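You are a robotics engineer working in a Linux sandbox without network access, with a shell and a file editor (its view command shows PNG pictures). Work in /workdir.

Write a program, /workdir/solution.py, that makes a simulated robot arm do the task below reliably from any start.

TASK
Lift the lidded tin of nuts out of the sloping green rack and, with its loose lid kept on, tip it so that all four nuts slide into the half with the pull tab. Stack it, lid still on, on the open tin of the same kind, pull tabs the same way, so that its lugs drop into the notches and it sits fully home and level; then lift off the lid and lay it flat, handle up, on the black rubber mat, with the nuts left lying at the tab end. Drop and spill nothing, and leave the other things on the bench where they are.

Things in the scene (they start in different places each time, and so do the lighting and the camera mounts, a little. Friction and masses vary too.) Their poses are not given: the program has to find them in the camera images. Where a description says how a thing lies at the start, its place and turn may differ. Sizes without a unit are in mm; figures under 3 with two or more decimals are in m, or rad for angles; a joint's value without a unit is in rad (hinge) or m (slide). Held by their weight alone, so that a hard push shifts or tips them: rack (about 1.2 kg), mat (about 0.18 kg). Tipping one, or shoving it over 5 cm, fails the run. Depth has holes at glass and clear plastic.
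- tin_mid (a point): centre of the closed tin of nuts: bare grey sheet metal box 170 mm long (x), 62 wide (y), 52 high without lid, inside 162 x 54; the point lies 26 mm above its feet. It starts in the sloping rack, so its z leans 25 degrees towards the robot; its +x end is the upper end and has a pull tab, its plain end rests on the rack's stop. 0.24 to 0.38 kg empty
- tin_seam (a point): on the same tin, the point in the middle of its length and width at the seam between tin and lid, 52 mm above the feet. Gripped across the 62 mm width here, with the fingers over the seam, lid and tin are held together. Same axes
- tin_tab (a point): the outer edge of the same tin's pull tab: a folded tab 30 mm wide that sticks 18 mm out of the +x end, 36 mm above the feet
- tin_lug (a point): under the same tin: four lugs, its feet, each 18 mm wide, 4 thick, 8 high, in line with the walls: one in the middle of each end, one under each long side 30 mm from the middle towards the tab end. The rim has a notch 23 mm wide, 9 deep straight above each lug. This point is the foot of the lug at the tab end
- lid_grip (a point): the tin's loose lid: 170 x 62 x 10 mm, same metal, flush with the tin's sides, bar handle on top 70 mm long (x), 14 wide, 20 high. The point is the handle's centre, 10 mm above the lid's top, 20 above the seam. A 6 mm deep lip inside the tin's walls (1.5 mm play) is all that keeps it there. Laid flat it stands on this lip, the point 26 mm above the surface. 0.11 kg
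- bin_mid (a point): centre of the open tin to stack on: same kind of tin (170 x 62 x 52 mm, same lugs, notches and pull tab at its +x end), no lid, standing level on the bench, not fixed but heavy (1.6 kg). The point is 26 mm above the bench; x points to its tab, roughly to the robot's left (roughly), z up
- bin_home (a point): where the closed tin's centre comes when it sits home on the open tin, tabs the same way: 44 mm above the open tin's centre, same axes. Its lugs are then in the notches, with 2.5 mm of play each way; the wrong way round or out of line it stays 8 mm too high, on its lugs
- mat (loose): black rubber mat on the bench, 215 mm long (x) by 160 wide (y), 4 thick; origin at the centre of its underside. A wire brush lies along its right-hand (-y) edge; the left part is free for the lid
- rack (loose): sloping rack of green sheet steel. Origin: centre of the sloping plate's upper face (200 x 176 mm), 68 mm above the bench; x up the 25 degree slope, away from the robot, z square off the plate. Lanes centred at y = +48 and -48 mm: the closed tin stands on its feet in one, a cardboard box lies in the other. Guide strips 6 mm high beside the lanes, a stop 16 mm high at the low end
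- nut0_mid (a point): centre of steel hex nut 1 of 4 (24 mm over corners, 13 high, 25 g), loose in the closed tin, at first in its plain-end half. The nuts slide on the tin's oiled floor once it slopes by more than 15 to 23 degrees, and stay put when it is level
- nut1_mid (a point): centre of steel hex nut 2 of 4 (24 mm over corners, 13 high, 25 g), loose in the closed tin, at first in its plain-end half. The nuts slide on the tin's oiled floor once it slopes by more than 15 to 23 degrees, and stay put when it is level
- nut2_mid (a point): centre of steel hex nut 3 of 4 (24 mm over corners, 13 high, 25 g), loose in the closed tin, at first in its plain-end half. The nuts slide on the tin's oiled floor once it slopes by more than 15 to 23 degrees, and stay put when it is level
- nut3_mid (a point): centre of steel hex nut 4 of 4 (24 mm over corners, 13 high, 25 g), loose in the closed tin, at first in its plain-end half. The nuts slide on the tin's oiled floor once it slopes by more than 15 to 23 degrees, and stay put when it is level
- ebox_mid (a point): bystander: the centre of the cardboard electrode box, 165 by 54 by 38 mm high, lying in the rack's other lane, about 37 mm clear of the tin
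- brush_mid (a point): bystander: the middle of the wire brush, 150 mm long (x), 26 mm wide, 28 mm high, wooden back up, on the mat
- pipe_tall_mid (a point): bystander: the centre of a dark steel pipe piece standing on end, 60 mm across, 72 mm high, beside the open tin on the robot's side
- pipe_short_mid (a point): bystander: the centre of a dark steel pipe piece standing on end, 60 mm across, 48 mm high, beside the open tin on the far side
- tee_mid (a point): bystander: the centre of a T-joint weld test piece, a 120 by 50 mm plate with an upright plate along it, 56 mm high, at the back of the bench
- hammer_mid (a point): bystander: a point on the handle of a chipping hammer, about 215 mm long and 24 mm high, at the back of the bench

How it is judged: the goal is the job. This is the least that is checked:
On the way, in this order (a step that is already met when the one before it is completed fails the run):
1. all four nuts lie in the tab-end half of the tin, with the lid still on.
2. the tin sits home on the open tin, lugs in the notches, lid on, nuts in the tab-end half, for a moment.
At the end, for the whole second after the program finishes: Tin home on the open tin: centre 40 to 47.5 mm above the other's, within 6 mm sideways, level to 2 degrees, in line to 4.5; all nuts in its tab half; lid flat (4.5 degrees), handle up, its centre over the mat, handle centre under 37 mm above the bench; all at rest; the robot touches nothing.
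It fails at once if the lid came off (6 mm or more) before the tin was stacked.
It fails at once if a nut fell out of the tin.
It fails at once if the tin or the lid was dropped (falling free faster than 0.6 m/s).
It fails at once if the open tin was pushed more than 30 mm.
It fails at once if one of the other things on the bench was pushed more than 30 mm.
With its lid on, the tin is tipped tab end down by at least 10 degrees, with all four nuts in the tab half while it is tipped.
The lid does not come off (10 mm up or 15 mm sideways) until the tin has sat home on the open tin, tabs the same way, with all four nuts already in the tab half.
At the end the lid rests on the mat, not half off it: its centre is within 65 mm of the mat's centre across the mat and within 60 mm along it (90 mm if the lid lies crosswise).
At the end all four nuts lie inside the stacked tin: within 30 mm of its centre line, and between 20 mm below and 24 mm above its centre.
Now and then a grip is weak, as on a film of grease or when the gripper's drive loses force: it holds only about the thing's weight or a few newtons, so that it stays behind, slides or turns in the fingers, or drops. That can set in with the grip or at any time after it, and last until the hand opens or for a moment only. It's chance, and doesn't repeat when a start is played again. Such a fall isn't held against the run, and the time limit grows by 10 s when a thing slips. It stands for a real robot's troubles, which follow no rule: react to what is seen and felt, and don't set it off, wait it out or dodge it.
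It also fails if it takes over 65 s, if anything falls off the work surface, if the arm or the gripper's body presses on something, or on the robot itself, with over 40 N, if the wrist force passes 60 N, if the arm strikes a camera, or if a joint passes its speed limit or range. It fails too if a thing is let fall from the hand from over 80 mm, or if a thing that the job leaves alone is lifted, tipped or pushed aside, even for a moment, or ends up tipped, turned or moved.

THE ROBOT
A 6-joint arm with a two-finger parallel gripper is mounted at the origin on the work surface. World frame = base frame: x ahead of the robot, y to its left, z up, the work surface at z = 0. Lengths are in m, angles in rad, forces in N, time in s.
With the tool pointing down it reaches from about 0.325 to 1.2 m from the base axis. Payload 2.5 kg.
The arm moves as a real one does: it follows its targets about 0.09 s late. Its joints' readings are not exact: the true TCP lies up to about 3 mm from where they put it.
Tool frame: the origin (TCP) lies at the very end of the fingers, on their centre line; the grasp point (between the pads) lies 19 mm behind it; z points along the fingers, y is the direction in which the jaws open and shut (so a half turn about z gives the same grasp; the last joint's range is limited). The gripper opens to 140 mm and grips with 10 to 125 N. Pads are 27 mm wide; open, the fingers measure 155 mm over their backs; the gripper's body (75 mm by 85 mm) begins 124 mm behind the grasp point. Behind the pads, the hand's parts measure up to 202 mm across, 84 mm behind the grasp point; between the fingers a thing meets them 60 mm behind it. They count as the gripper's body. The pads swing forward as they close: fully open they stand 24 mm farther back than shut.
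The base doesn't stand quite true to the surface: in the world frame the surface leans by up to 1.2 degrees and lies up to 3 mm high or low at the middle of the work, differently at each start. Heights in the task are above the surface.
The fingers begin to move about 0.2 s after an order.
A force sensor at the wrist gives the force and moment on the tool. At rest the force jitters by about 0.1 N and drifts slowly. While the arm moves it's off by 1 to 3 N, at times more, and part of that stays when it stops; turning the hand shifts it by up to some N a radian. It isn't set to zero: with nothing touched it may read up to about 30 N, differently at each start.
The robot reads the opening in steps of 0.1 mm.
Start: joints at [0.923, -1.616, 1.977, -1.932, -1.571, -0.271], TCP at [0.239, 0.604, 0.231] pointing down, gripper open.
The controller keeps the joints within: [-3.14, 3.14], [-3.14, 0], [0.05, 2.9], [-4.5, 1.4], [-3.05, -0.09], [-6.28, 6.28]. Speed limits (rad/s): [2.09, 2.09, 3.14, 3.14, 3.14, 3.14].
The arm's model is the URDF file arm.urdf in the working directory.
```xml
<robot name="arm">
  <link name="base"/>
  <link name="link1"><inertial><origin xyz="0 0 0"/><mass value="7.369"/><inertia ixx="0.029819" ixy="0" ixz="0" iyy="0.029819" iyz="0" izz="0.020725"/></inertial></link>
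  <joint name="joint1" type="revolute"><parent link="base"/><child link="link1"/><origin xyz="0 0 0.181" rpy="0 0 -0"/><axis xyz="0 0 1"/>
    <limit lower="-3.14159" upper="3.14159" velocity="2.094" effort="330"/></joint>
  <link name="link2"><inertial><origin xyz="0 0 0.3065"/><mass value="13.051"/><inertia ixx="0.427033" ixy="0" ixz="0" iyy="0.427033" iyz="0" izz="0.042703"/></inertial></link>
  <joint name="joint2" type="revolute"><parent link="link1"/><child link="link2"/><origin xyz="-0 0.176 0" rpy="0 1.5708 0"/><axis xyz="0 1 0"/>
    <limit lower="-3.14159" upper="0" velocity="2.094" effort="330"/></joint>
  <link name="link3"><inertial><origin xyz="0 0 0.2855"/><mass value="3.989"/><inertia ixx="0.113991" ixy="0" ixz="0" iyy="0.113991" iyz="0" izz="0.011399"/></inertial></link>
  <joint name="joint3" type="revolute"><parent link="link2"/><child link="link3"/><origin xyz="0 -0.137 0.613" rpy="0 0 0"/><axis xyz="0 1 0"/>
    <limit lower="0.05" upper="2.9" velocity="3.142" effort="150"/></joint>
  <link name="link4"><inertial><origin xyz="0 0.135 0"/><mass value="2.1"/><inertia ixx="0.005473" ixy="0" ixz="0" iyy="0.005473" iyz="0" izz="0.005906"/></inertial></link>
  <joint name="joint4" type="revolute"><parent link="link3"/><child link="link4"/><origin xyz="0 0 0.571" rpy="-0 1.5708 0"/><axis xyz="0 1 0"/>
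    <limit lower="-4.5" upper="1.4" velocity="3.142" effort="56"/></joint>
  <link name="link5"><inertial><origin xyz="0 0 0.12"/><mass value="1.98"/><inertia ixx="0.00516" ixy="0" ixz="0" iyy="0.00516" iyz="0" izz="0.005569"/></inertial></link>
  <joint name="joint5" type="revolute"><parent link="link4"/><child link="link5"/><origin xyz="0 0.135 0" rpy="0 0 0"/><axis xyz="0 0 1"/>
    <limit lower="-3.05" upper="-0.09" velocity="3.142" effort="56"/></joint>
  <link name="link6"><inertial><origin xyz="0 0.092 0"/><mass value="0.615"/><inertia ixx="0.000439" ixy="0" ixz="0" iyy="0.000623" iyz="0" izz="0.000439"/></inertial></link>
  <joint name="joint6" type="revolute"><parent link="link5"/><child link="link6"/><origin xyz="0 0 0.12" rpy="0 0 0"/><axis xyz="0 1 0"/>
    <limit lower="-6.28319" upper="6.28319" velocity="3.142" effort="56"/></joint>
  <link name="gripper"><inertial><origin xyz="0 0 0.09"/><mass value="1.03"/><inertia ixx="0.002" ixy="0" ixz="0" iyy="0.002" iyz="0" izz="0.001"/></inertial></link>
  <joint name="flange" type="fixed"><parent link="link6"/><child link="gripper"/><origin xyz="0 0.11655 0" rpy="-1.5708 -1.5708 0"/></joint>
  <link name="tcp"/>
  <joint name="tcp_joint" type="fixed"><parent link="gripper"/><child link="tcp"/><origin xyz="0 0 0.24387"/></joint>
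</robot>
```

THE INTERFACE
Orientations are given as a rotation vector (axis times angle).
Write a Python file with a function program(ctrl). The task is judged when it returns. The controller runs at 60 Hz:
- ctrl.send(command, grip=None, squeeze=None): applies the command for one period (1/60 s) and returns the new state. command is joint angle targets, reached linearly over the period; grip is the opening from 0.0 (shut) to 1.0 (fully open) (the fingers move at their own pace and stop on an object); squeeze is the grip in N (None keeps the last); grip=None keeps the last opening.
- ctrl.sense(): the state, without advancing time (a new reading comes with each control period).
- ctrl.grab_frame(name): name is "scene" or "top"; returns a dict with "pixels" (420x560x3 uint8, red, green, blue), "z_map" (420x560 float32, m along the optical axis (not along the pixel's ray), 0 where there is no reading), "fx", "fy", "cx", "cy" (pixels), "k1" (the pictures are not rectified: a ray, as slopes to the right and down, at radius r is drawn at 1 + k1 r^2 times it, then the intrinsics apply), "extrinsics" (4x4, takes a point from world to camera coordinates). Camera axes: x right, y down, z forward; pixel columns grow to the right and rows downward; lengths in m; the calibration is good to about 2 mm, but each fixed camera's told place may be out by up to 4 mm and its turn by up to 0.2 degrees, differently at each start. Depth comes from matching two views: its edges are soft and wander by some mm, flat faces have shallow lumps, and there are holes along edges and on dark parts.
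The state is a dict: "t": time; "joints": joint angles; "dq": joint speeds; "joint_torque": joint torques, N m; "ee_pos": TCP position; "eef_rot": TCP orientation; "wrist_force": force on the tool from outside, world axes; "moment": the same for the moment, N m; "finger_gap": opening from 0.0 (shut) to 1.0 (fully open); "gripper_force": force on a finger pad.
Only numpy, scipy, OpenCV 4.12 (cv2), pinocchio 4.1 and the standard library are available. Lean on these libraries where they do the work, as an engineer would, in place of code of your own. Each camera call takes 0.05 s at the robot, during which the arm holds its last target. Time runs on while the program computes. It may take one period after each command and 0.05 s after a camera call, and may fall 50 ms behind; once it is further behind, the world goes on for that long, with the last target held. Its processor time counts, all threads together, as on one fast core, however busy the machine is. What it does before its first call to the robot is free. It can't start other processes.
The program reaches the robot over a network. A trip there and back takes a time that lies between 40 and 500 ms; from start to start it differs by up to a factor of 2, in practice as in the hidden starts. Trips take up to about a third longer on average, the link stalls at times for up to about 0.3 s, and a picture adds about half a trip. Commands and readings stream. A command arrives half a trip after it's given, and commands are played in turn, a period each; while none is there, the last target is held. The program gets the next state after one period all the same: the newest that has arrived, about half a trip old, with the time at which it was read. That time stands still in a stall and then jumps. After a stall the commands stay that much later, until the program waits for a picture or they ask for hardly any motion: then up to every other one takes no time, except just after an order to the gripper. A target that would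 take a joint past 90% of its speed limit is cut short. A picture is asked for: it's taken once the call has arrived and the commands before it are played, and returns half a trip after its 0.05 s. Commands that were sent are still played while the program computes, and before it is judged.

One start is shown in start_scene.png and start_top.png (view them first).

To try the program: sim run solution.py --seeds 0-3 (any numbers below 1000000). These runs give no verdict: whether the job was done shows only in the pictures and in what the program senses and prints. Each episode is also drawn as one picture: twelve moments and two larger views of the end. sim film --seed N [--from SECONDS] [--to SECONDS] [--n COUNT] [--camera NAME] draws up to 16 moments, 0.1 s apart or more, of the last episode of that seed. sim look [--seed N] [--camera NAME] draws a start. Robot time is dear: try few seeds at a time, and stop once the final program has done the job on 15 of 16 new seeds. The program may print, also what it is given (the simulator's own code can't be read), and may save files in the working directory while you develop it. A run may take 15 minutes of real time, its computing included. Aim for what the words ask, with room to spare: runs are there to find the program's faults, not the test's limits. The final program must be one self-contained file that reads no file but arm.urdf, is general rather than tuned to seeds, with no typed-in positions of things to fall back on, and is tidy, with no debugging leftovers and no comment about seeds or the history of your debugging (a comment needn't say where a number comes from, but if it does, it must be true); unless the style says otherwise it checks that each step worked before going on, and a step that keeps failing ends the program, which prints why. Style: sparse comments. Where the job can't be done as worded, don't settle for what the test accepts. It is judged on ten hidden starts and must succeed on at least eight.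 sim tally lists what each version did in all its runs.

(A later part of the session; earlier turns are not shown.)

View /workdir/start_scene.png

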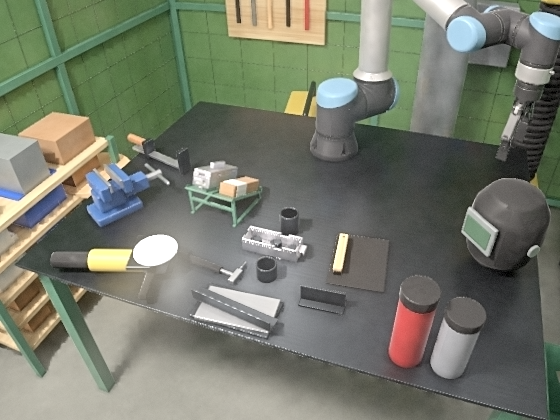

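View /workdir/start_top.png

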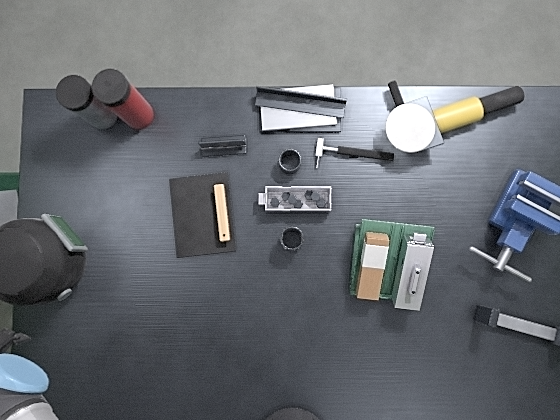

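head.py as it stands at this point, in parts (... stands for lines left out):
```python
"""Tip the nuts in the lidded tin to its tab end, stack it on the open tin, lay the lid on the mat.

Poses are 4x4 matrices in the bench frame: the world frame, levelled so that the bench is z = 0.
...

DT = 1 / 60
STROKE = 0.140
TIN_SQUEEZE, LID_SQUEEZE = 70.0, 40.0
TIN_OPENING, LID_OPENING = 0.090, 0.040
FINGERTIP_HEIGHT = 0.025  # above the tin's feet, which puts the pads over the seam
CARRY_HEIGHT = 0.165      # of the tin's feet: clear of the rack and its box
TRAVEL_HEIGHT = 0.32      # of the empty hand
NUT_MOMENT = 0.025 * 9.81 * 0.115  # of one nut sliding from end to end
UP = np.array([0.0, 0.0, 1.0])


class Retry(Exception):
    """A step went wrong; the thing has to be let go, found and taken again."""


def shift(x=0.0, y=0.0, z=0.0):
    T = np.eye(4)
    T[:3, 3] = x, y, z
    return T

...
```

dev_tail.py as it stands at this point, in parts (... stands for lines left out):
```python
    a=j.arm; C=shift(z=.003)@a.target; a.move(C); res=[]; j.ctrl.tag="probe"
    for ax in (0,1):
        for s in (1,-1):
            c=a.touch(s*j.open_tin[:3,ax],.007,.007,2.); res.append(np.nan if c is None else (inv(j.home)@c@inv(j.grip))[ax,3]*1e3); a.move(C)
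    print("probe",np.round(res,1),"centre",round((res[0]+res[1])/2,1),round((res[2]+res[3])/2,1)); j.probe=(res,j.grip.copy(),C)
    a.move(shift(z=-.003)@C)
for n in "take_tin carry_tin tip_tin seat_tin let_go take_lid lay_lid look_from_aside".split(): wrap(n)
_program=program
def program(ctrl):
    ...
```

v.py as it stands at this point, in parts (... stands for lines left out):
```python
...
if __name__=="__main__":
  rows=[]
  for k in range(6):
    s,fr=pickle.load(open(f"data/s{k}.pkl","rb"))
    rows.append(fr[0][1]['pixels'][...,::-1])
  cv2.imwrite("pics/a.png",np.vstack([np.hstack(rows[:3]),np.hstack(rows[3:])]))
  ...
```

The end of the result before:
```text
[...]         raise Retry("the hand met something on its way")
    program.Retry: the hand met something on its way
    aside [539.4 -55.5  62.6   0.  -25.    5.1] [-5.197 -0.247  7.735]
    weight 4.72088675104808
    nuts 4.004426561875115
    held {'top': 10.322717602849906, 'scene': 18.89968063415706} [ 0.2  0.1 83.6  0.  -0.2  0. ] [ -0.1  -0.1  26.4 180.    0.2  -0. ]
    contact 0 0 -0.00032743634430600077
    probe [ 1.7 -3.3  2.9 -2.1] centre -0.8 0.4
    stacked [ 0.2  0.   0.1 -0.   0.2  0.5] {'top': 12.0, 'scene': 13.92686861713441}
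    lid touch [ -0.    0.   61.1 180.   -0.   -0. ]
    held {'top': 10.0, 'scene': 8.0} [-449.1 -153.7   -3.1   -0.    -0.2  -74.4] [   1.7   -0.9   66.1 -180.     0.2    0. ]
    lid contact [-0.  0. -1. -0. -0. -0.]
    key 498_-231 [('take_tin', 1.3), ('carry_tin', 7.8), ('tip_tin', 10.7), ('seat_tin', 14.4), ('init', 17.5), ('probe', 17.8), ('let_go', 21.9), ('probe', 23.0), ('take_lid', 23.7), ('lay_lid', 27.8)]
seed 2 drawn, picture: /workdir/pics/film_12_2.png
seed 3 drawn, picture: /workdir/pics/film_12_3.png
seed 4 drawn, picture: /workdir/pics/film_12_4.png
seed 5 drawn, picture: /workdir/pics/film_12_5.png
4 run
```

```bash
cd /workdir; cat > pl.py <<'E'
import sys,pickle,numpy as np,pinocchio as pin
from plot import plot
m=pin.buildModelFromUrdf("arm.urdf"); D=m.createData(); f=m.getFrameId("tcp")
def fk(q): pin.framesForwardKinematics(m,D,np.array(q)); return D.oMf[f].translation.copy()
log,frames,J,base=pickle.load(open(f"data/r_{sys.argv[1]}.pkl","rb"))
t0,t1=float(sys.argv[3]),float(sys.argv[4]); F0=log[0][2]["wrist_force"]
log=[l for l in log if t0<=l[2]["t"]<=t1]
S=[l[2] for l in log]; t=np.array([s["t"] for s in S])
plot([("F",[s["wrist_force"]-F0 for s in S]),("Mtool",[pin.exp3(s["eef_rot"]).T@s["moment"] for s in S]),("grip",[(s["gripper_force"],s["finger_gap"]*140) for s in S]),("z",[(fk(l[1])[2]*1e3,fk(l[2]["joints"])[2]*1e3) for l in log])],t,[l[0] for l in log],f"pics/{sys.argv[2]}.png",W=1600,H=200)
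E
python pl.py 498_-231 a 15 40; python pl.py 520_-59 b 22 40; python pl.py 559_52 c 22 40; python -c "
import cv2,numpy as np
cv2.imwrite('pics/a.png',np.vstack([cv2.imread(f'pics/{c}.png') for c in 'ab']))"
```

View /workdir/pics/a.png

View /workdir/pics/c.png

View /workdir/pics/film_12_2.png

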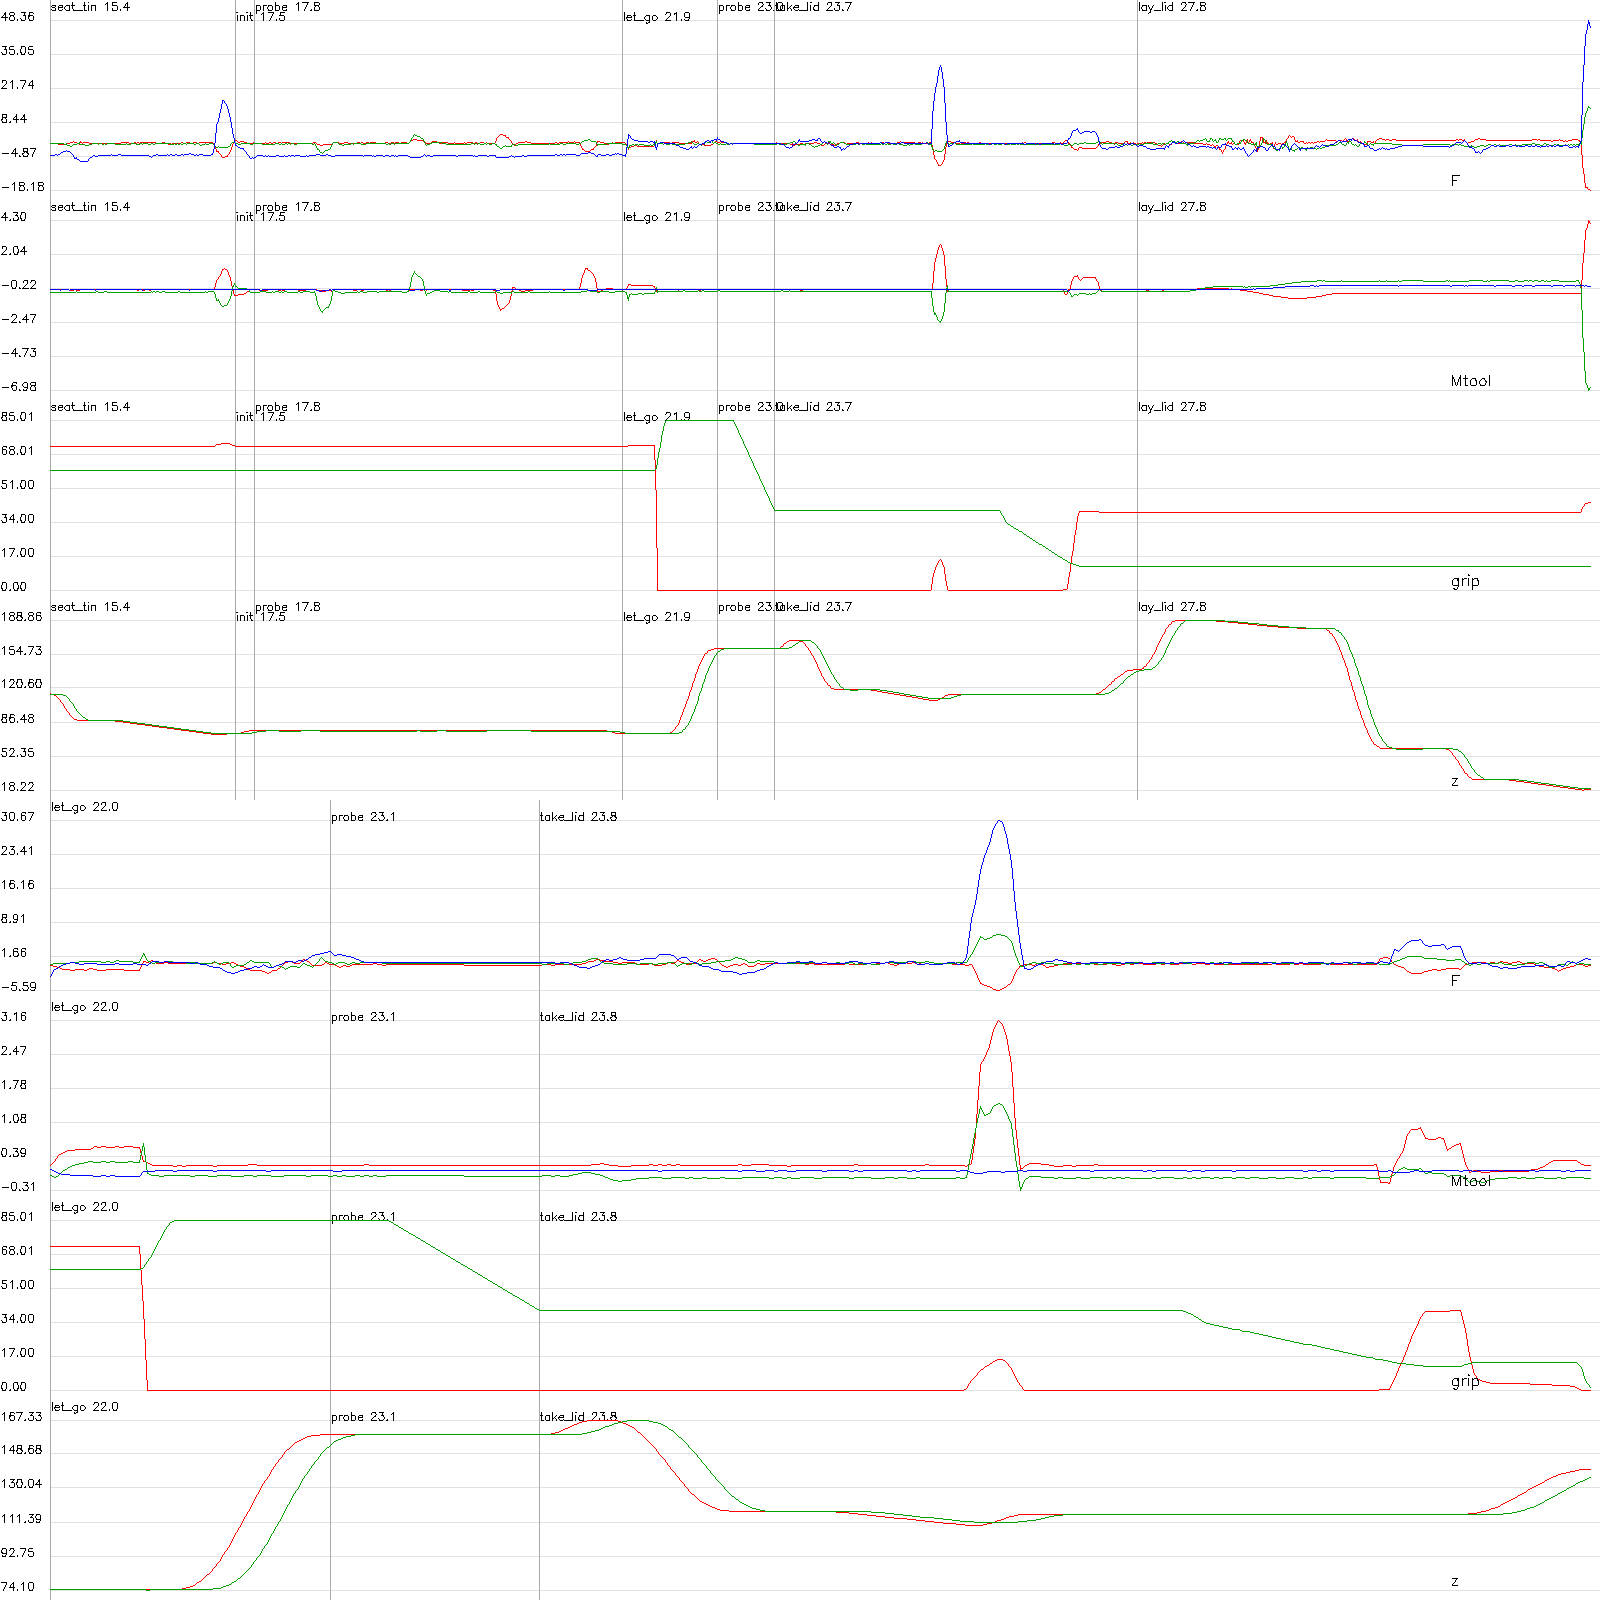

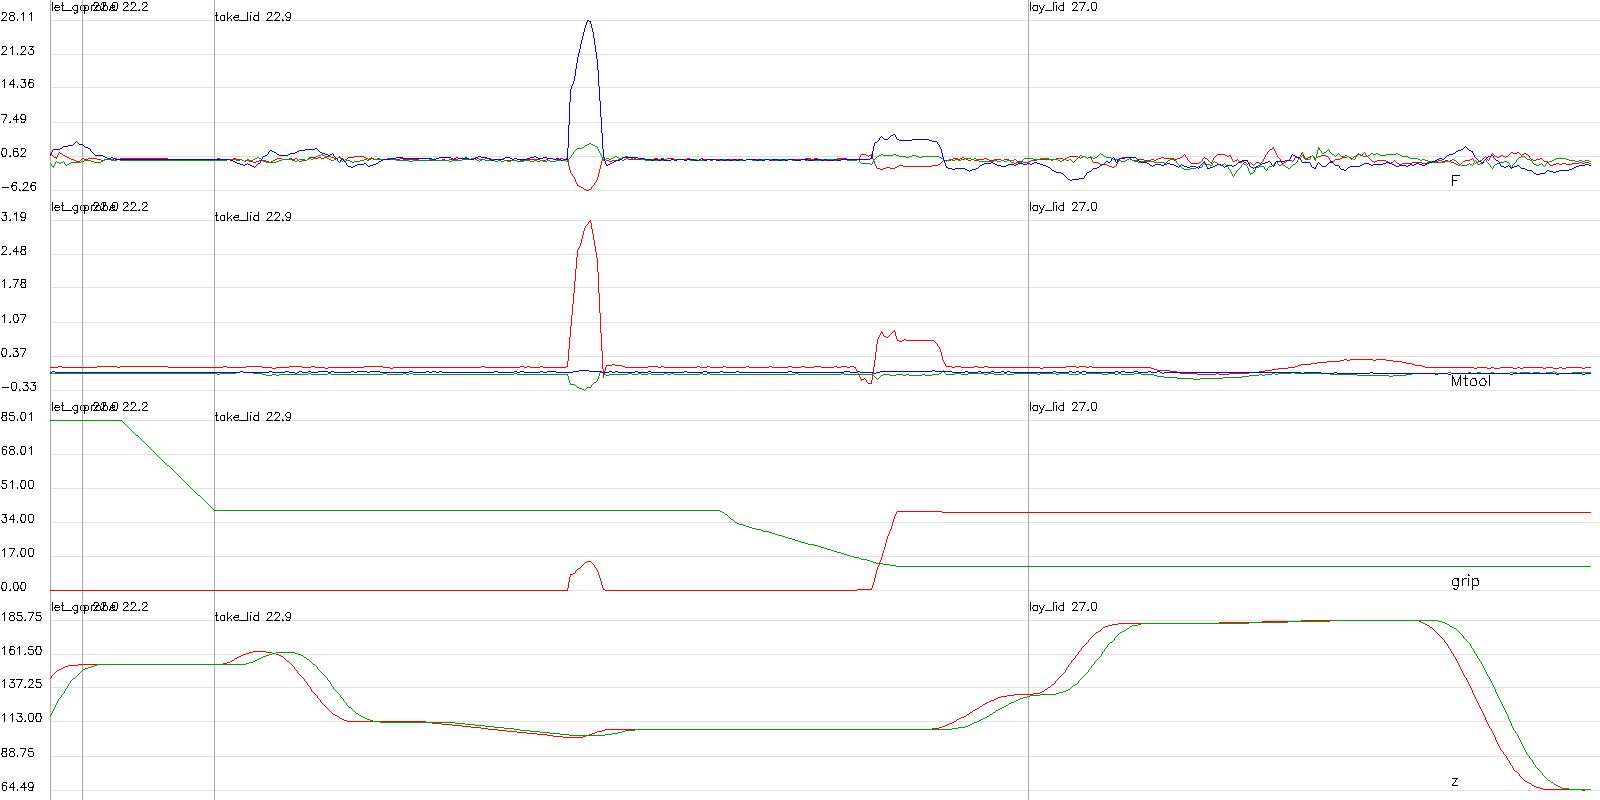

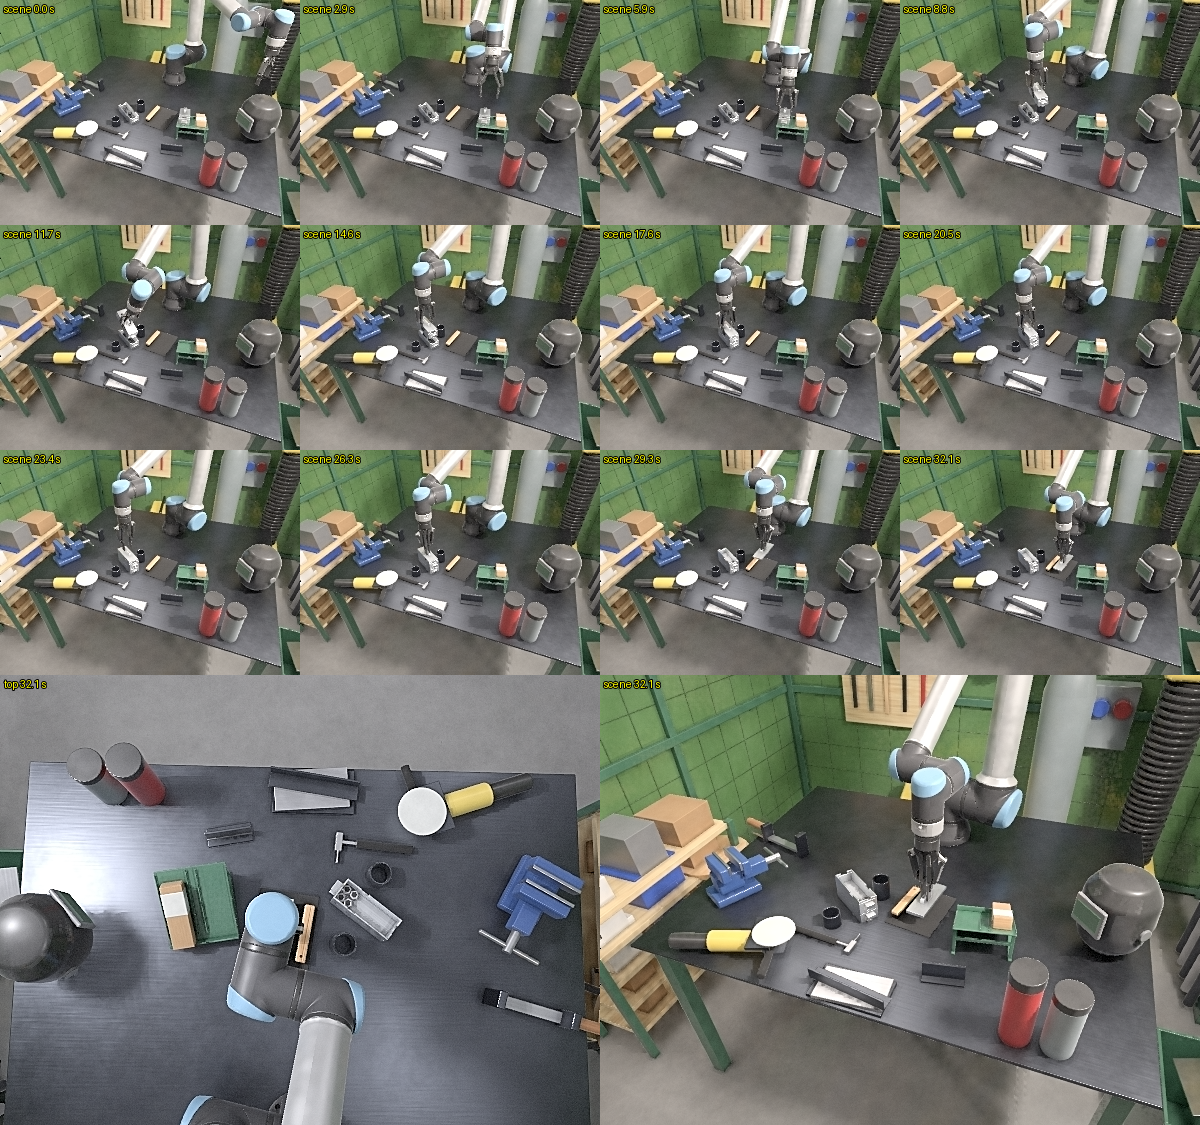

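```bash
cd /workdir; python - <<'E'
s=open("vision.py").read()
def rep(a,b):
    global s
    assert a in s,a
    s=s.replace(a,b)
a=s.index("def find_flat_lid"); b=s.index("def tab_forward")
s=s[:a]+'''def find_newcomer(views, first, shape, stack=None):
    """Pose of a lid, alone or on its tin, that lies where the first top view showed nothing so high."""
    top = views["top"]
    pixels = np.rint(top.project(ground_grid(0.05, 0.003))[0]).astype(int)
    (now, seen), (then, seen_then) = top.unproject(pixels), first.unproject(pixels)
    gain = cv2.blur(np.clip(now[..., 2] - then[..., 2], -0.02, 0.02) * (seen & seen_then), (3, 3))
    new = (gain > 0.008) & (now[..., 2] < 0.2)
    if stack is not None:
        x, y, z = np.moveaxis(apply(inv(stack), now), 2, 0)
        new &= ~(within(x - 0.009, y, HALF_L + 0.022, HALF_W + 0.013) & (z < SEAM + 0.004))
    new = cv2.morphologyEx(new.astype(np.uint8), cv2.MORPH_CLOSE, np.ones((2, 2), np.uint8))
    count, labels, stats, _ = cv2.connectedComponentsWithStats(cv2.erode(new, np.ones((5, 5), np.uint8)))
    if count < 2 or stats[1:, cv2.CC_STAT_AREA].max() < 200:
        return None
    p = now[(labels == 1 + stats[1:, cv2.CC_STAT_AREA].argmax()) & seen]
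    A, keep = np.c_[p[:, :2], np.ones(len(p))], np.ones(len(p), bool)
    for share in (85, 70, 60, 60, 60):
        c = np.linalg.lstsq(A[keep], p[keep, 2], rcond=None)[0]
        keep = abs(A @ c - p[:, 2]) <= np.percentile(abs(A @ c - p[:, 2]), share)
    xy = p[abs(A @ c - p[:, 2]) < 0.006, :2]
    along = np.linalg.svd(xy - xy.mean(0), full_matrices=False)[2][0]
    centre = np.array(cv2.minAreaRect(xy.astype(np.float32))[0])
    guess = (shift(*centre, c[:2] @ centre + c[2]) @ turn(np.arctan(c[1]), -np.arctan(c[0]))
             @ turn(z=np.arctan2(along[1], along[0])) @ shift(z=-LID_TOP))
    pose, support = fit(shape, guess, views, (0.015, 0.015, 0.01, 0.1, 0.1, 0.2), rough=0.015)
    handle, ok = top.seen_towards(apply(pose, np.linspace((-0.02, 0, HANDLE_TOP), (0.02, 0, HANDLE_TOP), 9)))
    handle_up = ok.any() and np.median(apply(inv(pose), handle[ok])[:, 2]) > LID_TOP + 0.005
    return pose if handle_up and support["top"] > 8 and lean_of(pose) < np.radians(35) else None


def nuts_at_tab_end(top, tin):
    """Whether the floor of the opened tin is bare in the plain half and covered at the tab end."""
    x, y = np.mgrid[-0.066:0.067:0.003, -0.012:0.013:0.003]
    points, ok = top.seen_towards(apply(tin, np.stack([x, y, np.full_like(x, 0.02)], -1)))
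    z = apply(inv(tin), points)[..., 2]
    profile = (z * ok).sum(1) / np.maximum(ok.sum(1), 1)
    profile, x = np.convolve(profile, np.ones(5) / 5, "valid"), x[2:-2, 0]
    print("floor", (profile[::2] * 1000).round(0))  # DEV
    return profile[x < 0].max() < profile[x > 0.04].mean() - 0.003


'''+s[b:]
rep('''    Returns the pose, and the weight of the edge pieces that agree with it, per camera.''','''    Returns the pose and its support: agreeing pieces of edge per camera, and agreeing depth points.''')
rep('''        for name, view in views.items():
            if spread:''','''        support["depth"] = 0
        for name, view in views.items():
            if spread:''')
rep('''                w = 1 / (1 + (2 * r / band)''','''                support["depth"] += (abs(r) < 0.005).sum()
                w = 1 / (1 + (2 * r / band)''')
a=s.index("def match_lid"); b=s.index("def find_newcomer")
s=s[:a]+'''def find_tin_in_rack(top):
    plan = Plan(top, RACKED_LID_HEIGHT)
    r, g, b = np.moveaxis(plan.rgb, 2, 0)
    green = cv2.blur(((g > 1.15 * r) & (g > 1.05 * b) & (plan.height > 0.02)).astype(np.float32), (45, 45))
    rack = plan.grid[np.unravel_index(green.argmax(), green.shape)]
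    h = np.clip(plan.height - RACKED_LID_HEIGHT, -0.06, 0.06)
    cos, sin = np.cos(RACK_SLOPE), np.sin(RACK_SLOPE)

    def score(x, y, window):
        face = within(x, y, HALF_L * cos - 0.004, HALF_W - 0.004)
        model = x * sin / cos + 0.015 * within(x + 0.015 * sin, y, HANDLE_HALF_L * cos, HANDLE_HALF_W)
        miss = (mean_under(h[window] ** 2, face) - 2 * mean_under(h[window], face, model)
                + (model[face] ** 2).mean())
        beside = within(x, y, HALF_L * cos, HALF_W + 0.018) & (abs(y) > HALF_W + 0.008)
        return np.minimum(-mean_under(h[window], beside), 0.02) / 2 - np.sqrt(np.maximum(miss, 0))

    value, pose = plan.search(score, np.radians(np.arange(-60, 61, 5)), rack, 0.13)
    if value < 0:
        return None
    pose = pose @ shift(z=RACKED_LID_HEIGHT) @ turn(y=-RACK_SLOPE) @ shift(z=-LID_TOP)
    for rough in (0.012, 0.0):
        pose, support = fit(CLOSED_TIN, pose, {"top": top}, (0.01, 0.01, 0.01, 0.003, 0.005, 0.1), rough=rough)
        pose = level(pose, pose[2, 3]) @ turn(y=-RACK_SLOPE)
    return pose if support["top"] > 8 else None


'''+s[b:]
rep('''        if min(grid.shape[:2]) < 8:
            return -np.inf, None
''','')
open("vision.py","w").write(s)

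s=open("arm.py").read()
rep('''    def send(self, q, opening=None, squeeze=None):
''','''    def weak(self):
        return self.state["gripper_force"] < WEAK_FORCE

    def send(self, q, opening=None, squeeze=None):
        if self.held_width and self.weak():
            squeeze = FULL_SQUEEZE
''')
a=s.index("    def follow("); b=s.index("    def swing(")
s=s[:a]+'''    def follow(self, path, seconds, until=None):
        """Run along evenly spaced joint vectors. Returns False if until() cut the move short."""
        steepest = (abs(np.diff(path, axis=0)) * (len(path) - 1) / self.model.velocityLimit).max()
        n = int(max(seconds, 1.875 * steepest / 0.7) / DT) + 1
        before = self.force
        for q in CubicSpline(np.linspace(0, 1, len(path)), path)(ease(np.arange(1, n + 1) / n)):
            self.send(q)
            if until and until():
                self.brake()
                return False
            if np.linalg.norm(self.force - before) > 40:
                self.brake()
                raise Failure("the hand ran into something")
        return True

    def move(self, pose, accel=1.2, spin=3.0, until=None):
        """Straight move, at no more than these accelerations."""
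        start = self.target
        travel, rotation = pose[:3, 3] - start[:3, 3], pin.log3(start[:3, :3].T @ pose[:3, :3])
        path = [self.q]
        for s in np.linspace(0, 1, 13)[1:]:
            path.append(self.ik(shift(*s * travel) @ start @ turn(*s * rotation), path[-1]))
        seconds = np.sqrt(5.77 * max(np.linalg.norm(travel) / accel, np.linalg.norm(rotation) / spin))
        return self.follow(np.array(path), max(seconds, 0.15), until)

    def approach(self, pose):
        """Slow move with an open hand, which backs away from anything it meets."""
        start, before = self.target, self.force
        if not self.move(pose, accel=0.4, until=lambda: np.linalg.norm(self.force - before) > 9):
            self.follow(np.linspace(self.q, self.ik(start, self.q), 4), 0.4)
            raise Retry("the fingers met something on their way down")

'''+s[b:]
a=s.index("        q = self.ik(pose, q)\n        q[5]"); b=s.index("    def touch(")
s=s[:a]+'''        self.follow(np.linspace(self.q, self.ik(pose, q), 4), 1.0)

'''+s[b:]
rep('''Returns the hand's pose there, or None."""''','''Returns whether it did."""''')
rep('''                return shift(*direction * reached) @ start
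''','''                self.send(self.ik(shift(*direction * reached) @ start, self.q))
                return True
''')
rep("reached + 0.001 + 0.16 * speed","reached + 0.0007 + 0.16 * speed")
rep("            if reached > distance - 0.0007 and gone >= distance:\n                break\n","            if reached > distance - 0.0003 and gone >= distance:\n                break\n")
rep("distance / speed + 1.5","distance / speed + 1.0")
rep("        return None\n","        return False\n")
a=s.index("    def close_on(")
s=s[:a]+'''    def close_on(self, width, squeeze):
        """Close slowly; when one finger touches early, step aside so that the thing is not shoved."""
        start, moment = self.target, self.moment
        opening, aside, wanted = self.gap, 0.0, None
        while self.state["gripper_force"] < 0.8 * squeeze and opening > width - 0.028:
            opening -= (0.08 if opening > width + 0.02 else 0.028) * DT
            push = self.moment[0] - moment[0]
            if wanted is None and abs(push) > 0.15:
                wanted = -np.sign(push) * np.clip((self.gap - width) / 2, 0, 0.012)
            aside += np.clip((wanted or 0.0) - aside, -0.04 * DT, 0.04 * DT)
            self.send(self.ik(start @ shift(y=aside), self.q), opening if opening > width - 0.006 else 0.0, squeeze)
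        self.send(self.q, 0.0)
        self.wait(0.1)
        if abs(self.gap - width) > 0.005:
            raise Retry(f"the fingers closed to {self.gap * 1000:.0f} mm instead of {width * 1000:.0f}")
        self.held_width = width


'''
open("arm.py","w").write(s)
s=open("head.py").read()
rep("TIN_SQUEEZE, LID_SQUEEZE = 70.0, 40.0","TIN_SQUEEZE, LID_SQUEEZE, FULL_SQUEEZE, WEAK_FORCE = 70.0, 40.0, 125.0, 20.0")
rep("CARRY_HEIGHT = 0.165      # of the tin's feet: clear of the rack and its box\n","HOVER_HEIGHT = 0.085      # of the tin's feet, over the open tin\n")
open("head.py","w").write(s)
E
cat > job.py <<'E'
# ---------------------------------------------------------------- the job

HAND_DOWN = turn(x=np.pi)
TIN_GRIP = shift(z=FINGERTIP_HEIGHT) @ HAND_DOWN
LID_GRIP = shift(z=LID_TOP + 0.003) @ HAND_DOWN
LOOKOUT = shift(0.2, 0.48, TRAVEL_HEIGHT) @ turn(z=1.0) @ HAND_DOWN  # keeps the arm out of the top view
NOTCH_SEARCH = 0.003 * np.array([(0, 0), (-1, 0), (1, 0), (0, 1), (0, -1), (-1, 1), (-1, -1), (1, 1), (1, -1)])


class Job:
    def __init__(self, ctrl, model):
        self.ctrl = ctrl
        self.cameras = {"top": (None, 1.0), "scene": (None, 1.0)}
        views = self.look(3)
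        top, scene = views["top"], views["scene"]
        bench = bench_frame(top)
        top.pose, scene.pose = inv(bench) @ top.pose, inv(bench) @ scene.pose
        self.cameras = {"top": (top.pose, 1.0), "scene": (scene.pose, 1.0)}
        self.first_view = top
        # Most of the bench height that the camera measures is its own error, so the arm takes only a part.
        middle = apply(bench, np.array([0.55, 0.0, 0.0]))[2]
        self.arm = Arm(ctrl, model, shift(z=-0.6 * middle) @ bench)
        self.open_tin = self.find("the open tin", find_open_tin)
        self.tin = self.find("the tin in the rack", find_tin_in_rack)
        self.mat = self.find("the mat", find_mat)
        self.cameras["scene"] = register_scene(scene, self.open_tin)
        points, ok = top.seen_towards(ground_grid(0.05).reshape(-1, 3))
        x, y, z = apply(inv(self.tin), points).T
        self.obstacles = points[ok & (points[:, 2] > 0.015)
                                & ~(within(x, y, HALF_L + 0.025, HALF_W + 0.012) & (z > 0.02))]
        self.lid = None
        self.grip = TIN_GRIP       # the hand's pose in the frame of the thing held
        self.tipped = False
        self.nuts_at_start = True

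    @property
    def home(self):
        return self.open_tin @ shift(z=STACK_RISE)

    @property
    def held(self):
        return self.arm.target @ inv(self.grip)

    def look(self, count=2, names=("top", "scene")):
        return {name: View([self.ctrl.grab_frame(name) for _ in range(count)], *self.cameras[name])
                for name in names}

    def find(self, what, finder):
        pose = finder(self.first_view)
        if pose is None:
            pose = finder(self.look(5, ("top",))["top"])
        if pose is None:
            raise Failure(f"cannot find {what}")
        return pose

    def clear_height(self, start, end):
        """Height at which a tin's underside clears everything between two poses."""
        a, way = start[:2, 3], end[:2, 3] - start[:2, 3]
        p = self.obstacles[:, :2] - a
        along = np.clip(p @ way / max(way @ way, 1e-9), 0, 1)
        z = self.obstacles[np.linalg.norm(p - along[:, None] * way, axis=1) < 0.12, 2]
        return np.sort(np.r_[np.zeros(3), z])[-3] + 0.028

    def rise(self, height):
        here = self.arm.target
        if here[2, 3] < height - 0.005:
            self.arm.move(shift(z=height - here[2, 3]) @ here, accel=2.5)

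    def look_from_aside(self):
        self.rise(TRAVEL_HEIGHT - 0.1)
        self.arm.swing(LOOKOUT)
        self.arm.settle()
        return self.look()

    def reach(self, pose, opening):
        arm = self.arm
        arm.send(arm.q, opening)
        if np.linalg.norm(arm.target[:2, 3] - pose[:2, 3]) > 0.04:
            self.rise(TRAVEL_HEIGHT)
            arm.swing(pose @ shift(z=-max(0.11, 0.22 - pose[2, 3])))
            arm.move(pose @ shift(z=-0.05), accel=2.0)
        arm.open(opening)
        arm.approach(pose)

    def grasp(self, width, opening, squeeze, least_weight=None):
        """Grip the thing between the fingers and lift it a little; grip again if the grip is weak."""
        arm = self.arm
        for _ in range(3):
            empty = arm.feel()[0]
            arm.close_on(width, squeeze)
            resting = arm.target
            # A sound grip carries a push on the support; a weak one slides.
            firm = not arm.weak() and arm.touch(resting[:3, 2], 0.002, 0.004, 9.0, empty)
            if firm:
                arm.move(resting @ shift(z=-0.004))
                weight = (empty - arm.feel(0.1)[0])[2]
                print("weight", round(weight, 1), d(resting))  # DEV
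                if not arm.weak() and (least_weight is None or weight > least_weight):
                    return resting
            print("The grip is weak: gripping again.")
            arm.move(resting)
            self.let_go(opening)
        raise Retry("the grip stays weak")

    def lift(self, resting, offset):
        """Lift the thing clear of its seat; put it back if the gripper loses force meanwhile."""
        arm = self.arm
        if not arm.move(resting @ offset, accel=0.6, until=arm.weak):
            back = resting[:3, 3] - arm.target[:3, 3]
            distance = np.linalg.norm(back)
            arm.touch(back / distance, distance, 0.009, 8.0, arm.force)
            raise Retry("the gripper lost force")

    def let_go(self, opening):
        self.arm.settle()
        self.arm.open(opening)

    def withdraw(self, distance):
        self.arm.move(self.arm.target @ shift(z=-distance), accel=1.5)

    def see_held(self, shape):
        """Measure how the thing lies in the hand, as the cameras see it here. Returns how far it has turned."""
        self.arm.settle()
        hand, expected, views = self.arm.target, self.held, self.look()
        pivot = inv(expected) @ hand @ shift(z=-0.019)
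        best = 0, expected
        for angle in np.radians([0, 20, -20, 40, -40]):
            guess = expected @ pivot @ turn(y=angle) @ inv(pivot)
            pose, support = fit(shape, guess, views, (0.01, 0.006, 0.01, 0.003, 0.2, 0.003), hand, rough=0.025)
            merit = support["top"] + support["scene"] + support["depth"] / 30
            print("held", round(merit), support, d(inv(expected) @ pose))  # DEV
            if merit > best[0]:
                best = merit, pose
            if merit > 12 and lean_of(inv(expected) @ pose) < np.radians(5):
                break
        merit, pose = best
        if merit < 6:
            return 0.0
        turned = lean_of(inv(expected) @ pose)
        if turned < np.radians(2.5):
            # So small a turn is more likely noise than slip.
            centre = apply(pose, np.array([0, 0, SEAM])) - apply(expected, np.array([0, 0, SEAM]))
            pose, _ = fit(shape, shift(*centre) @ expected, views, (0.01, 0.006, 0.01, 0.003, 0.004, 0.003), hand)
        else:
            self.arm.send(self.arm.q, squeeze=FULL_SQUEEZE)
        self.grip = inv(pose) @ hand
        return turned

    def take_tin(self):
        self.grip = TIN_GRIP
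        self.reach(self.tin @ self.grip, TIN_OPENING)
        resting = self.grasp(2 * HALF_W, TIN_OPENING, TIN_SQUEEZE, least_weight=2.8)
        off_the_stop = 0.007 * max(self.tin[2, 0], 0)
        self.lift(resting, shift(x=off_the_stop, z=-0.026))

    def carry_tin(self):
        start = self.held
        if np.linalg.norm(start[:2, 3] - self.open_tin[:2, 3]) > 0.03:
            height = max(self.clear_height(start, self.open_tin), HOVER_HEIGHT)
            self.arm.move(level(start, height) @ self.grip)
            self.arm.move(level(self.open_tin, height) @ self.grip, accel=1.0)
        self.arm.move(level(self.open_tin, HOVER_HEIGHT) @ self.grip)

    def tip_tin(self):
        """Tip until the wrist feels the nuts at the tab end; leave off if the grip gives way."""
        arm = self.arm
        self.tipped = False
        if self.see_held(CLOSED_TIN) > np.radians(5) or arm.weak():
            return
        upright, before = arm.target, arm.feel(0.2)[1]
        counted, self.nuts_at_start = self.nuts_at_start, False
        moved = 0.0
        for angle in (33, 40, 45) if counted else (38,):
            if arm.move(shift(z=0.001 * angle) @ upright @ turn(y=-np.radians(angle)), spin=2.2, until=arm.weak):
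                arm.wait(0.6)
            gave_way = arm.weak()
            arm.move(upright, spin=2.8)
            earlier, moved = moved, (before - arm.feel(0.2)[1])[1] / NUT_MOMENT
            print("nuts", round(moved, 2))  # DEV
            if self.see_held(CLOSED_TIN) > np.radians(5) or gave_way:
                return
            if moved > 3.5 or (moved > 2.5 and moved - earlier < 0.3) or not counted:
                self.tipped = True
                return
        raise Failure("the wrist does not feel the nuts slide")

    def seat_tin(self):
        arm = self.arm
        margin = 0.004
        for x, y in NOTCH_SEARCH:
            arm.move(self.home @ shift(x, y, LUG + margin) @ self.grip, accel=0.6)
            if not arm.touch(-UP, LUG + margin + 0.008, 0.007, 4.0):
                raise Retry("the tin met nothing on its way down")
            high = self.held[2, 3] - STACK_RISE
            print("contact", x, y, round(high * 1000, 1))  # DEV
            if high < LUG / 2:
                return
            if arm.weak():
                raise Retry("the gripper lost force")
            margin = high - LUG + 0.002
            arm.move(shift(z=0.002) @ arm.target)
        arm.touch(-UP, 0.004, 0.005, 4.0)
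        raise Retry("the lugs do not find the notches")

    def is_home(self, tin):
        off = inv(self.home) @ tin
        return (abs(off[:2, 3]).max() < 0.005 and abs(off[2, 3]) < 0.004
                and lean_of(off) < np.radians(3) and abs(yaw_of(off)) < np.radians(3.5))

    def stack_tin(self):
        if self.tipped and self.is_home(self.tin):
            self.lid = self.tin
            return
        self.take_tin()
        self.carry_tin()
        self.tip_tin()
        self.seat_tin()
        self.let_go(TIN_OPENING - 0.005)
        between_fingers = level(self.arm.target @ HAND_DOWN @ shift(z=0.019), STACK_RISE)
        self.withdraw(0.085)
        self.arm.settle()
        tin, support = fit(CLOSED_TIN, self.home, self.look(), (0.005, 0.005, 0.005, 0.01, 0.03, 0.02),
                           self.arm.target, rough=0.012)
        print("stacked", d(inv(self.home) @ tin), support)  # DEV
        if support["top"] + support["scene"] < 7 or not self.is_home(tin):
            raise Retry("the tin does not sit home")
        self.tin = self.lid = between_fingers
        if not self.tipped:
            raise Regrip("the grip gave way before the nuts were tipped")

    def refind_tin(self):
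        views = self.look_from_aside()
        tin = find_tin_in_rack(views["top"])
        if tin is None:
            tin = find_newcomer(views, self.first_view, CLOSED_TIN)
            if tin is None or tin[2, 3] < -0.015:
                raise Failure("the tin is not to be seen upright with its lid on")
            tin = tab_forward(views["top"], tin)
            self.nuts_at_start = False
        rim = fit_rim(views["top"], self.open_tin)
        if rim is not None and np.linalg.norm(tin[:2, 3] - rim[:2, 3]) > 0.12:
            self.open_tin = rim
        print("refound", d(tin), d(inv(self.home) @ tin))  # DEV
        self.tin = tin

    def take_lid(self):
        arm = self.arm
        self.reach(self.lid @ shift(z=LID_TOP + 0.007) @ HAND_DOWN, LID_OPENING)
        if not arm.touch(arm.target[:3, 2], 0.018, 0.008, 3.0):
            raise Retry("the fingertips did not find the lid")
        print("lid touch", d(inv(self.lid) @ arm.target))  # DEV
        arm.move(arm.target @ shift(z=-0.0045))
        self.grip = LID_GRIP
        self.lift(self.grasp(2 * HANDLE_HALF_W, LID_OPENING - 0.008, LID_SQUEEZE), shift(z=-0.022))

    def lay_lid(self):
        arm = self.arm
        start, spot = self.held, self.mat @ shift(y=0.02, z=-LIP)
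        if np.cos(yaw_of(start) - yaw_of(spot)) < -0.85:
            spot = spot @ turn(z=np.pi)
        height = max(self.clear_height(start, spot) - LIP, STACK_RISE + 0.02)
        if height > start[2, 3] + 0.002:
            arm.move(level(start, height) @ self.grip)
        arm.move(level(spot, height) @ self.grip)
        arm.move(spot @ shift(z=0.025) @ self.grip)
        if self.see_held(LID) > np.radians(2.5):
            arm.move(spot @ shift(z=0.025) @ self.grip)
        arm.move(spot @ shift(z=0.007) @ self.grip, accel=0.6)
        if not arm.touch(-UP, 0.025, 0.005, 2.5):
            raise Retry("the lid met nothing on its way down")
        print("lid contact", d(inv(spot) @ self.held))  # DEV
        self.let_go(LID_OPENING)
        self.withdraw(0.03)

    def lid_on_mat(self):
        off = inv(self.mat) @ self.lid @ shift(z=LIP)
        corners = apply(off, np.array([(x, y, 0) for x in (-HALF_L, HALF_L) for y in (-HALF_W, HALF_W)]))
        return (within(*corners.T[:2], MAT_HALF_L, MAT_HALF_W).all()
                and abs(off[2, 3]) < 0.005 and lean_of(off) < np.radians(4))

    def refind_lid(self):
        views = self.look_from_aside()
        lid = find_newcomer(views, self.first_view, LID, self.home)
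        if lid is None:
            raise Failure("the lid is not to be seen lying handle up")
        if np.cos(yaw_of(lid) - yaw_of(LOOKOUT)) < 0:
            lid = lid @ turn(z=np.pi)
        print("lid at", d(lid), d(inv(self.mat) @ lid))  # DEV
        self.lid, self.last_top = lid, views["top"]

    def move_lid(self):
        if self.lid_on_mat():
            return
        self.take_lid()
        self.lay_lid()
        self.refind_lid()
        if not self.lid_on_mat():
            raise Regrip("the lid does not lie flat on the mat")

    def attempt(self, what, step, refind, opening):
        for tries_left in (3, 2, 1, 0):
            try:
                return step()
            except Retry as why:
                print(f"Could not {what}: {why}.")
                if not isinstance(why, Regrip):
                    self.let_go(opening)
                    self.withdraw(0.05)
                    if tries_left:
                        refind()
        raise Failure(f"could not {what} in four tries")

    def run(self):
        self.attempt("stack the tin", self.stack_tin, self.refind_tin, TIN_OPENING)
        self.attempt("lay the lid on the mat", self.move_lid, self.refind_lid, LID_OPENING)
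        tin = fit_rim(self.last_top, self.home)
        print("end", d(inv(self.home) @ tin))  # DEV
        if tin is None or not self.is_home(tin):
            raise Failure("the tin no longer sits home")
        if not nuts_at_tab_end(self.last_top, tin):
            raise Failure("the nuts are not all seen at the tab end")
        print("Done: the tin is stacked, the nuts lie at the tab end, the lid is on the mat.")


def program(ctrl):
    model = pin.buildModelFromUrdf("arm.urdf")
    try:
        Job(ctrl, model).run()
    except Failure as why:
        print(f"Stopped: {why}.")
E
python - <<'E'
s=open("head.py").read()
s=s.replace('''taken again."""
''','''taken again."""


class Regrip(Retry):
    """As Retry, but the hand is already clear and the thing's place is known."""
''')
open("head.py","w").write(s)
s=open("job.py").read()
s=s.replace("self.lid = None\n","self.lid = self.last_top = None\n")
open("job.py","w").write(s)
s=open("dev_tail.py").read()
s=s.replace("res.append(np.nan if c is None else (inv(j.home)@c@inv(j.grip))[ax,3]*1e3)","res.append((inv(j.home)@j.held)[ax,3]*1e3 if c else np.nan)").replace("let_go take_lid","take_lid")
open("dev_tail.py","w").write(s)
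E
sh build.sh 0
cat > t4.py <<'E'
import pickle
exec(open("dev.py").read())
for k in range(6):
    s,fr=pickle.load(open(f"data/s{k}.pkl","rb"))
    top=View([f for n,f in fr if n=="top"]); B=bench_frame(top); top.pose=inv(B)@top.pose
    print(d(find_tin_in_rack(top)),d(find_mat(top)))
log,frames,J,base=pickle.load(open("data/r_637_348.pkl","rb"))
V=lambda fs:{c:View([f[2] for f in fs if f[1]==c],*J["cameras"][c]) for c in("top","scene")}
first=V(frames[:6])["top"]; v=V(frames[-4:]); home=J["open_tin"]@shift(z=.044)
print(d(inv(J["mat"])@find_newcomer(v,first,LID,home)), nuts_at_tab_end(v["top"],home))
E
python t4.py && sim run dev.py --seeds 4-7
```

```text
[532.4  81.6  62.5  -0.  -25.    1.1] [480. 380.   4.   0.   0. -12.]
[ 432.  -195.4   62.5   -0.   -25.    23.4] [436. 340.   4.   0.   0.   0.]
[562.5 221.8  63.    0.  -25.   10.1] [504.  52.   4.   0.   0.  -8.]
[ 514.8 -211.2   62.2    0.   -25.    26.5] [448. 348.   4.   0.   0.   2.]
[462.6 145.1  62.3   0.  -25.    2.4] [500. -60.   4.   0.   0.  -1.]
[539.4 -55.8  62.4   0.  -25.    5.1] [ 484. -232.    4.    0.    0.   -5.]
floor [10. 10. 11. 11. 10. 10.  9.  9.  9. 10. 10. 10. 10. 11. 11. 12. 15. 19. 20. 19. 18.]
[ -0.4  21.3 -46.5   1.6   0.7   0.3] True
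seed 4: ran (35.71 s, 0.82 s of it while the program computed)
  peaks (forces smoothed over 0.04 s; joint_speed as a share of its limit): {'wrist_N': 20.49, 'joint_speed': 0.69}
  printed:
    weight 5.1 [ 451.9  147.    84.8 -180.   -25.     2.3]
    held 55 {'depth': 834, 'top': 12.0, 'scene': 15.00483659164109} [ 2.8  5.  -2.8 -0.  -1.2 -0. ]
    nuts 4.08
    held 57 {'depth': 842, 'top': 12.0, 'scene': 16.50277737819776} [ 0.7  0.1 -0.9 -0.  -1.1 -0. ]
    contact 0.0 0.0 -0.7
    stacked [ 0.4  0.4 -0.9  0.1 -0.6 -0.5] {'depth': 895, 'top': 11.0, 'scene': 12.01820677329383}
    lid touch [  0.    0.   64.2 180.   -0.   -0. ]
    weight 0.9 [ 524.4 -294.1  112.7  180.     0.    70.4]
    held 14 {'depth': 170, 'top': 2.0, 'scene': 6.0} [-2.4 -1.4 -3.3  0.   1.9 -0. ]
    lid contact [-0.   0.  -0.5 -0.  -0.   0. ]
    lid at [500.  -38.  -42.1   1.7  -0.1  -1.5] [ -0.4  22.  -46.1   1.7  -0.1  -0.5]
    end [ 1.   0.3 -0.  -0.  -0.  -0.6]
    floor [12. 12. 12. 11. 12. 12. 12. 12. 12. 11. 11. 12. 12. 12. 12. 14. 17. 21. 22. 20. 20.]
    Done: the tin is stacked, the nuts lie at the tab end, the lid is on the mat.
    key 520_-59 [('take_tin', 1.5), ('carry_tin', 7.4), ('tip_tin', 10.7), ('seat_tin', 15.6), ('init', 18.3), ('take_lid', 20.1), ('lay_lid', 25.3), ('look_from_aside', 31.3)]
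seed 5: ran (36.66 s, 0.91 s of it while the program computed)
  peaks (forces smoothed over 0.04 s; joint_speed as a share of its limit): {'wrist_N': 18.39, 'joint_speed': 0.7}
  printed:
    weight 4.1 [ 528.9  -56.5   85.2 -180.   -25.     5.1]
    held 66 {'depth': 1084, 'top': 10.403641249007613, 'scene': 19.21537810965802} [ 0.3  0.1 -1.4  0.  -0.3  0. ]
    nuts 4.44
    held 67 {'depth': 1095, 'top': 11.0, 'scene': 19.218413419016187} [ 0.4  0.  -0.1  0.  -0.2  0. ]
    contact 0.0 0.0 -0.7
    stacked [ 0.3 -0.1  0.   0.   0.   0.3] {'depth': 1059, 'top': 12.0, 'scene': 12.70917888526991}
    lid touch [ -0.    0.   61.2 180.   -0.   -0. ]
    weight 0.9 [499.  263.1 109.7 180.   -0.   69.2]
    held 30 {'depth': 372, 'top': 10.0, 'scene': 8.0} [-1.4  0.9 -1.3 -0.  -0.6 -0. ]
    lid contact [-0.   0.  -0.2 -0.  -0.  -0. ]
    lid at [ 485.8 -213.6  -42.1   -1.3   -0.    -5.4] [  0.1  18.5 -46.1  -1.3  -0.   -0.4]
    end [ 1.  -0.6 -0.   0.   0.  -0. ]
    floor [12. 12. 12. 12. 12. 12. 13. 13. 13. 13. 12. 12. 12. 12. 11. 13. 17. 21. 22. 21. 20.]
    Done: the tin is stacked, the nuts lie at the tab end, the lid is on the mat.
    key 498_-231 [('take_tin', 1.3), ('carry_tin', 8.0), ('tip_tin', 10.9), ('seat_tin', 15.6), ('init', 18.3), ('take_lid', 20.0), ('lay_lid', 25.4), ('look_from_aside', 31.9)]
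seed 6: ran (3.03 s, 0.52 s of it while the program computed)
  peaks (forces smoothed over 0.04 s; joint_speed as a share of its limit): {'wrist_N': 0.03, 'joint_speed': 0.0}
  printed:
    Stopped: cannot find the tin in the rack.
    key none []
seed 7: ran (39.13 s, 0.65 s of it while the program computed)
  peaks (forces smoothed over 0.04 s; joint_speed as a share of its limit): {'wrist_N': 16.12, 'joint_speed': 0.7}
  printed:
    The grip is weak: gripping again.
    weight 5.0 [ 494.6  132.8   85.8 -180.   -25.    11.4]
    held 64 {'depth': 1037, 'top': 9.0, 'scene': 20.05760954586022} [ 1.1  1.9 -2.9  0.  -0.5 -0. ]
    nuts 3.86
    held 62 {'depth': 1028, 'top': 8.0, 'scene': 19.4873882052035} [ 0.4  0.1 -0.3  0.  -0.3 -0. ]
    contact 0.0 0.0 -0.8
    stacked [ 0.3  0.3 -0.1  0.1 -0.2 -0.5] {'depth': 1000, 'top': 9.0, 'scene': 21.407165223331848}
    lid touch [  0.    0.   64.8 180.    0.   -0. ]
    weight 1.3 [ 630.6 -244.   113.3  180.     0.   101.4]
    held 46 {'depth': 466, 'top': 12.0, 'scene': 18.0} [ 2.1 -2.5 -5.2 -0.   0.  -0.1]
    lid contact [-0.  -0.  -0.4  0.  -0.  -0. ]
    lid at [468.8 398.9 -41.4   3.5   0.3  -4.1] [ -0.8  22.9 -45.4   3.5   0.3  -0.1]
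    end [ 0.7 -0.4  0.  -0.   0.  -0.2]
    floor [13. 13. 13. 12. 12. 12. 12. 12. 12. 12. 12. 13. 13. 13. 13. 14. 18. 21. 21. 20. 21.]
    Done: the tin is stacked, the nuts lie at the tab end, the lid is on the mat.
    key 628_376 [('take_tin', 1.2), ('carry_tin', 10.0), ('tip_tin', 13.5), ('seat_tin', 18.1), ('init', 20.8), ('take_lid', 22.5), ('lay_lid', 27.5), ('look_from_aside', 35.4)]
seed 4 drawn, picture: /workdir/pics/film_16_4.png
seed 5 drawn, picture: /workdir/pics/film_16_5.png
seed 7 drawn, picture: /workdir/pics/film_16_7.png
4 run
```

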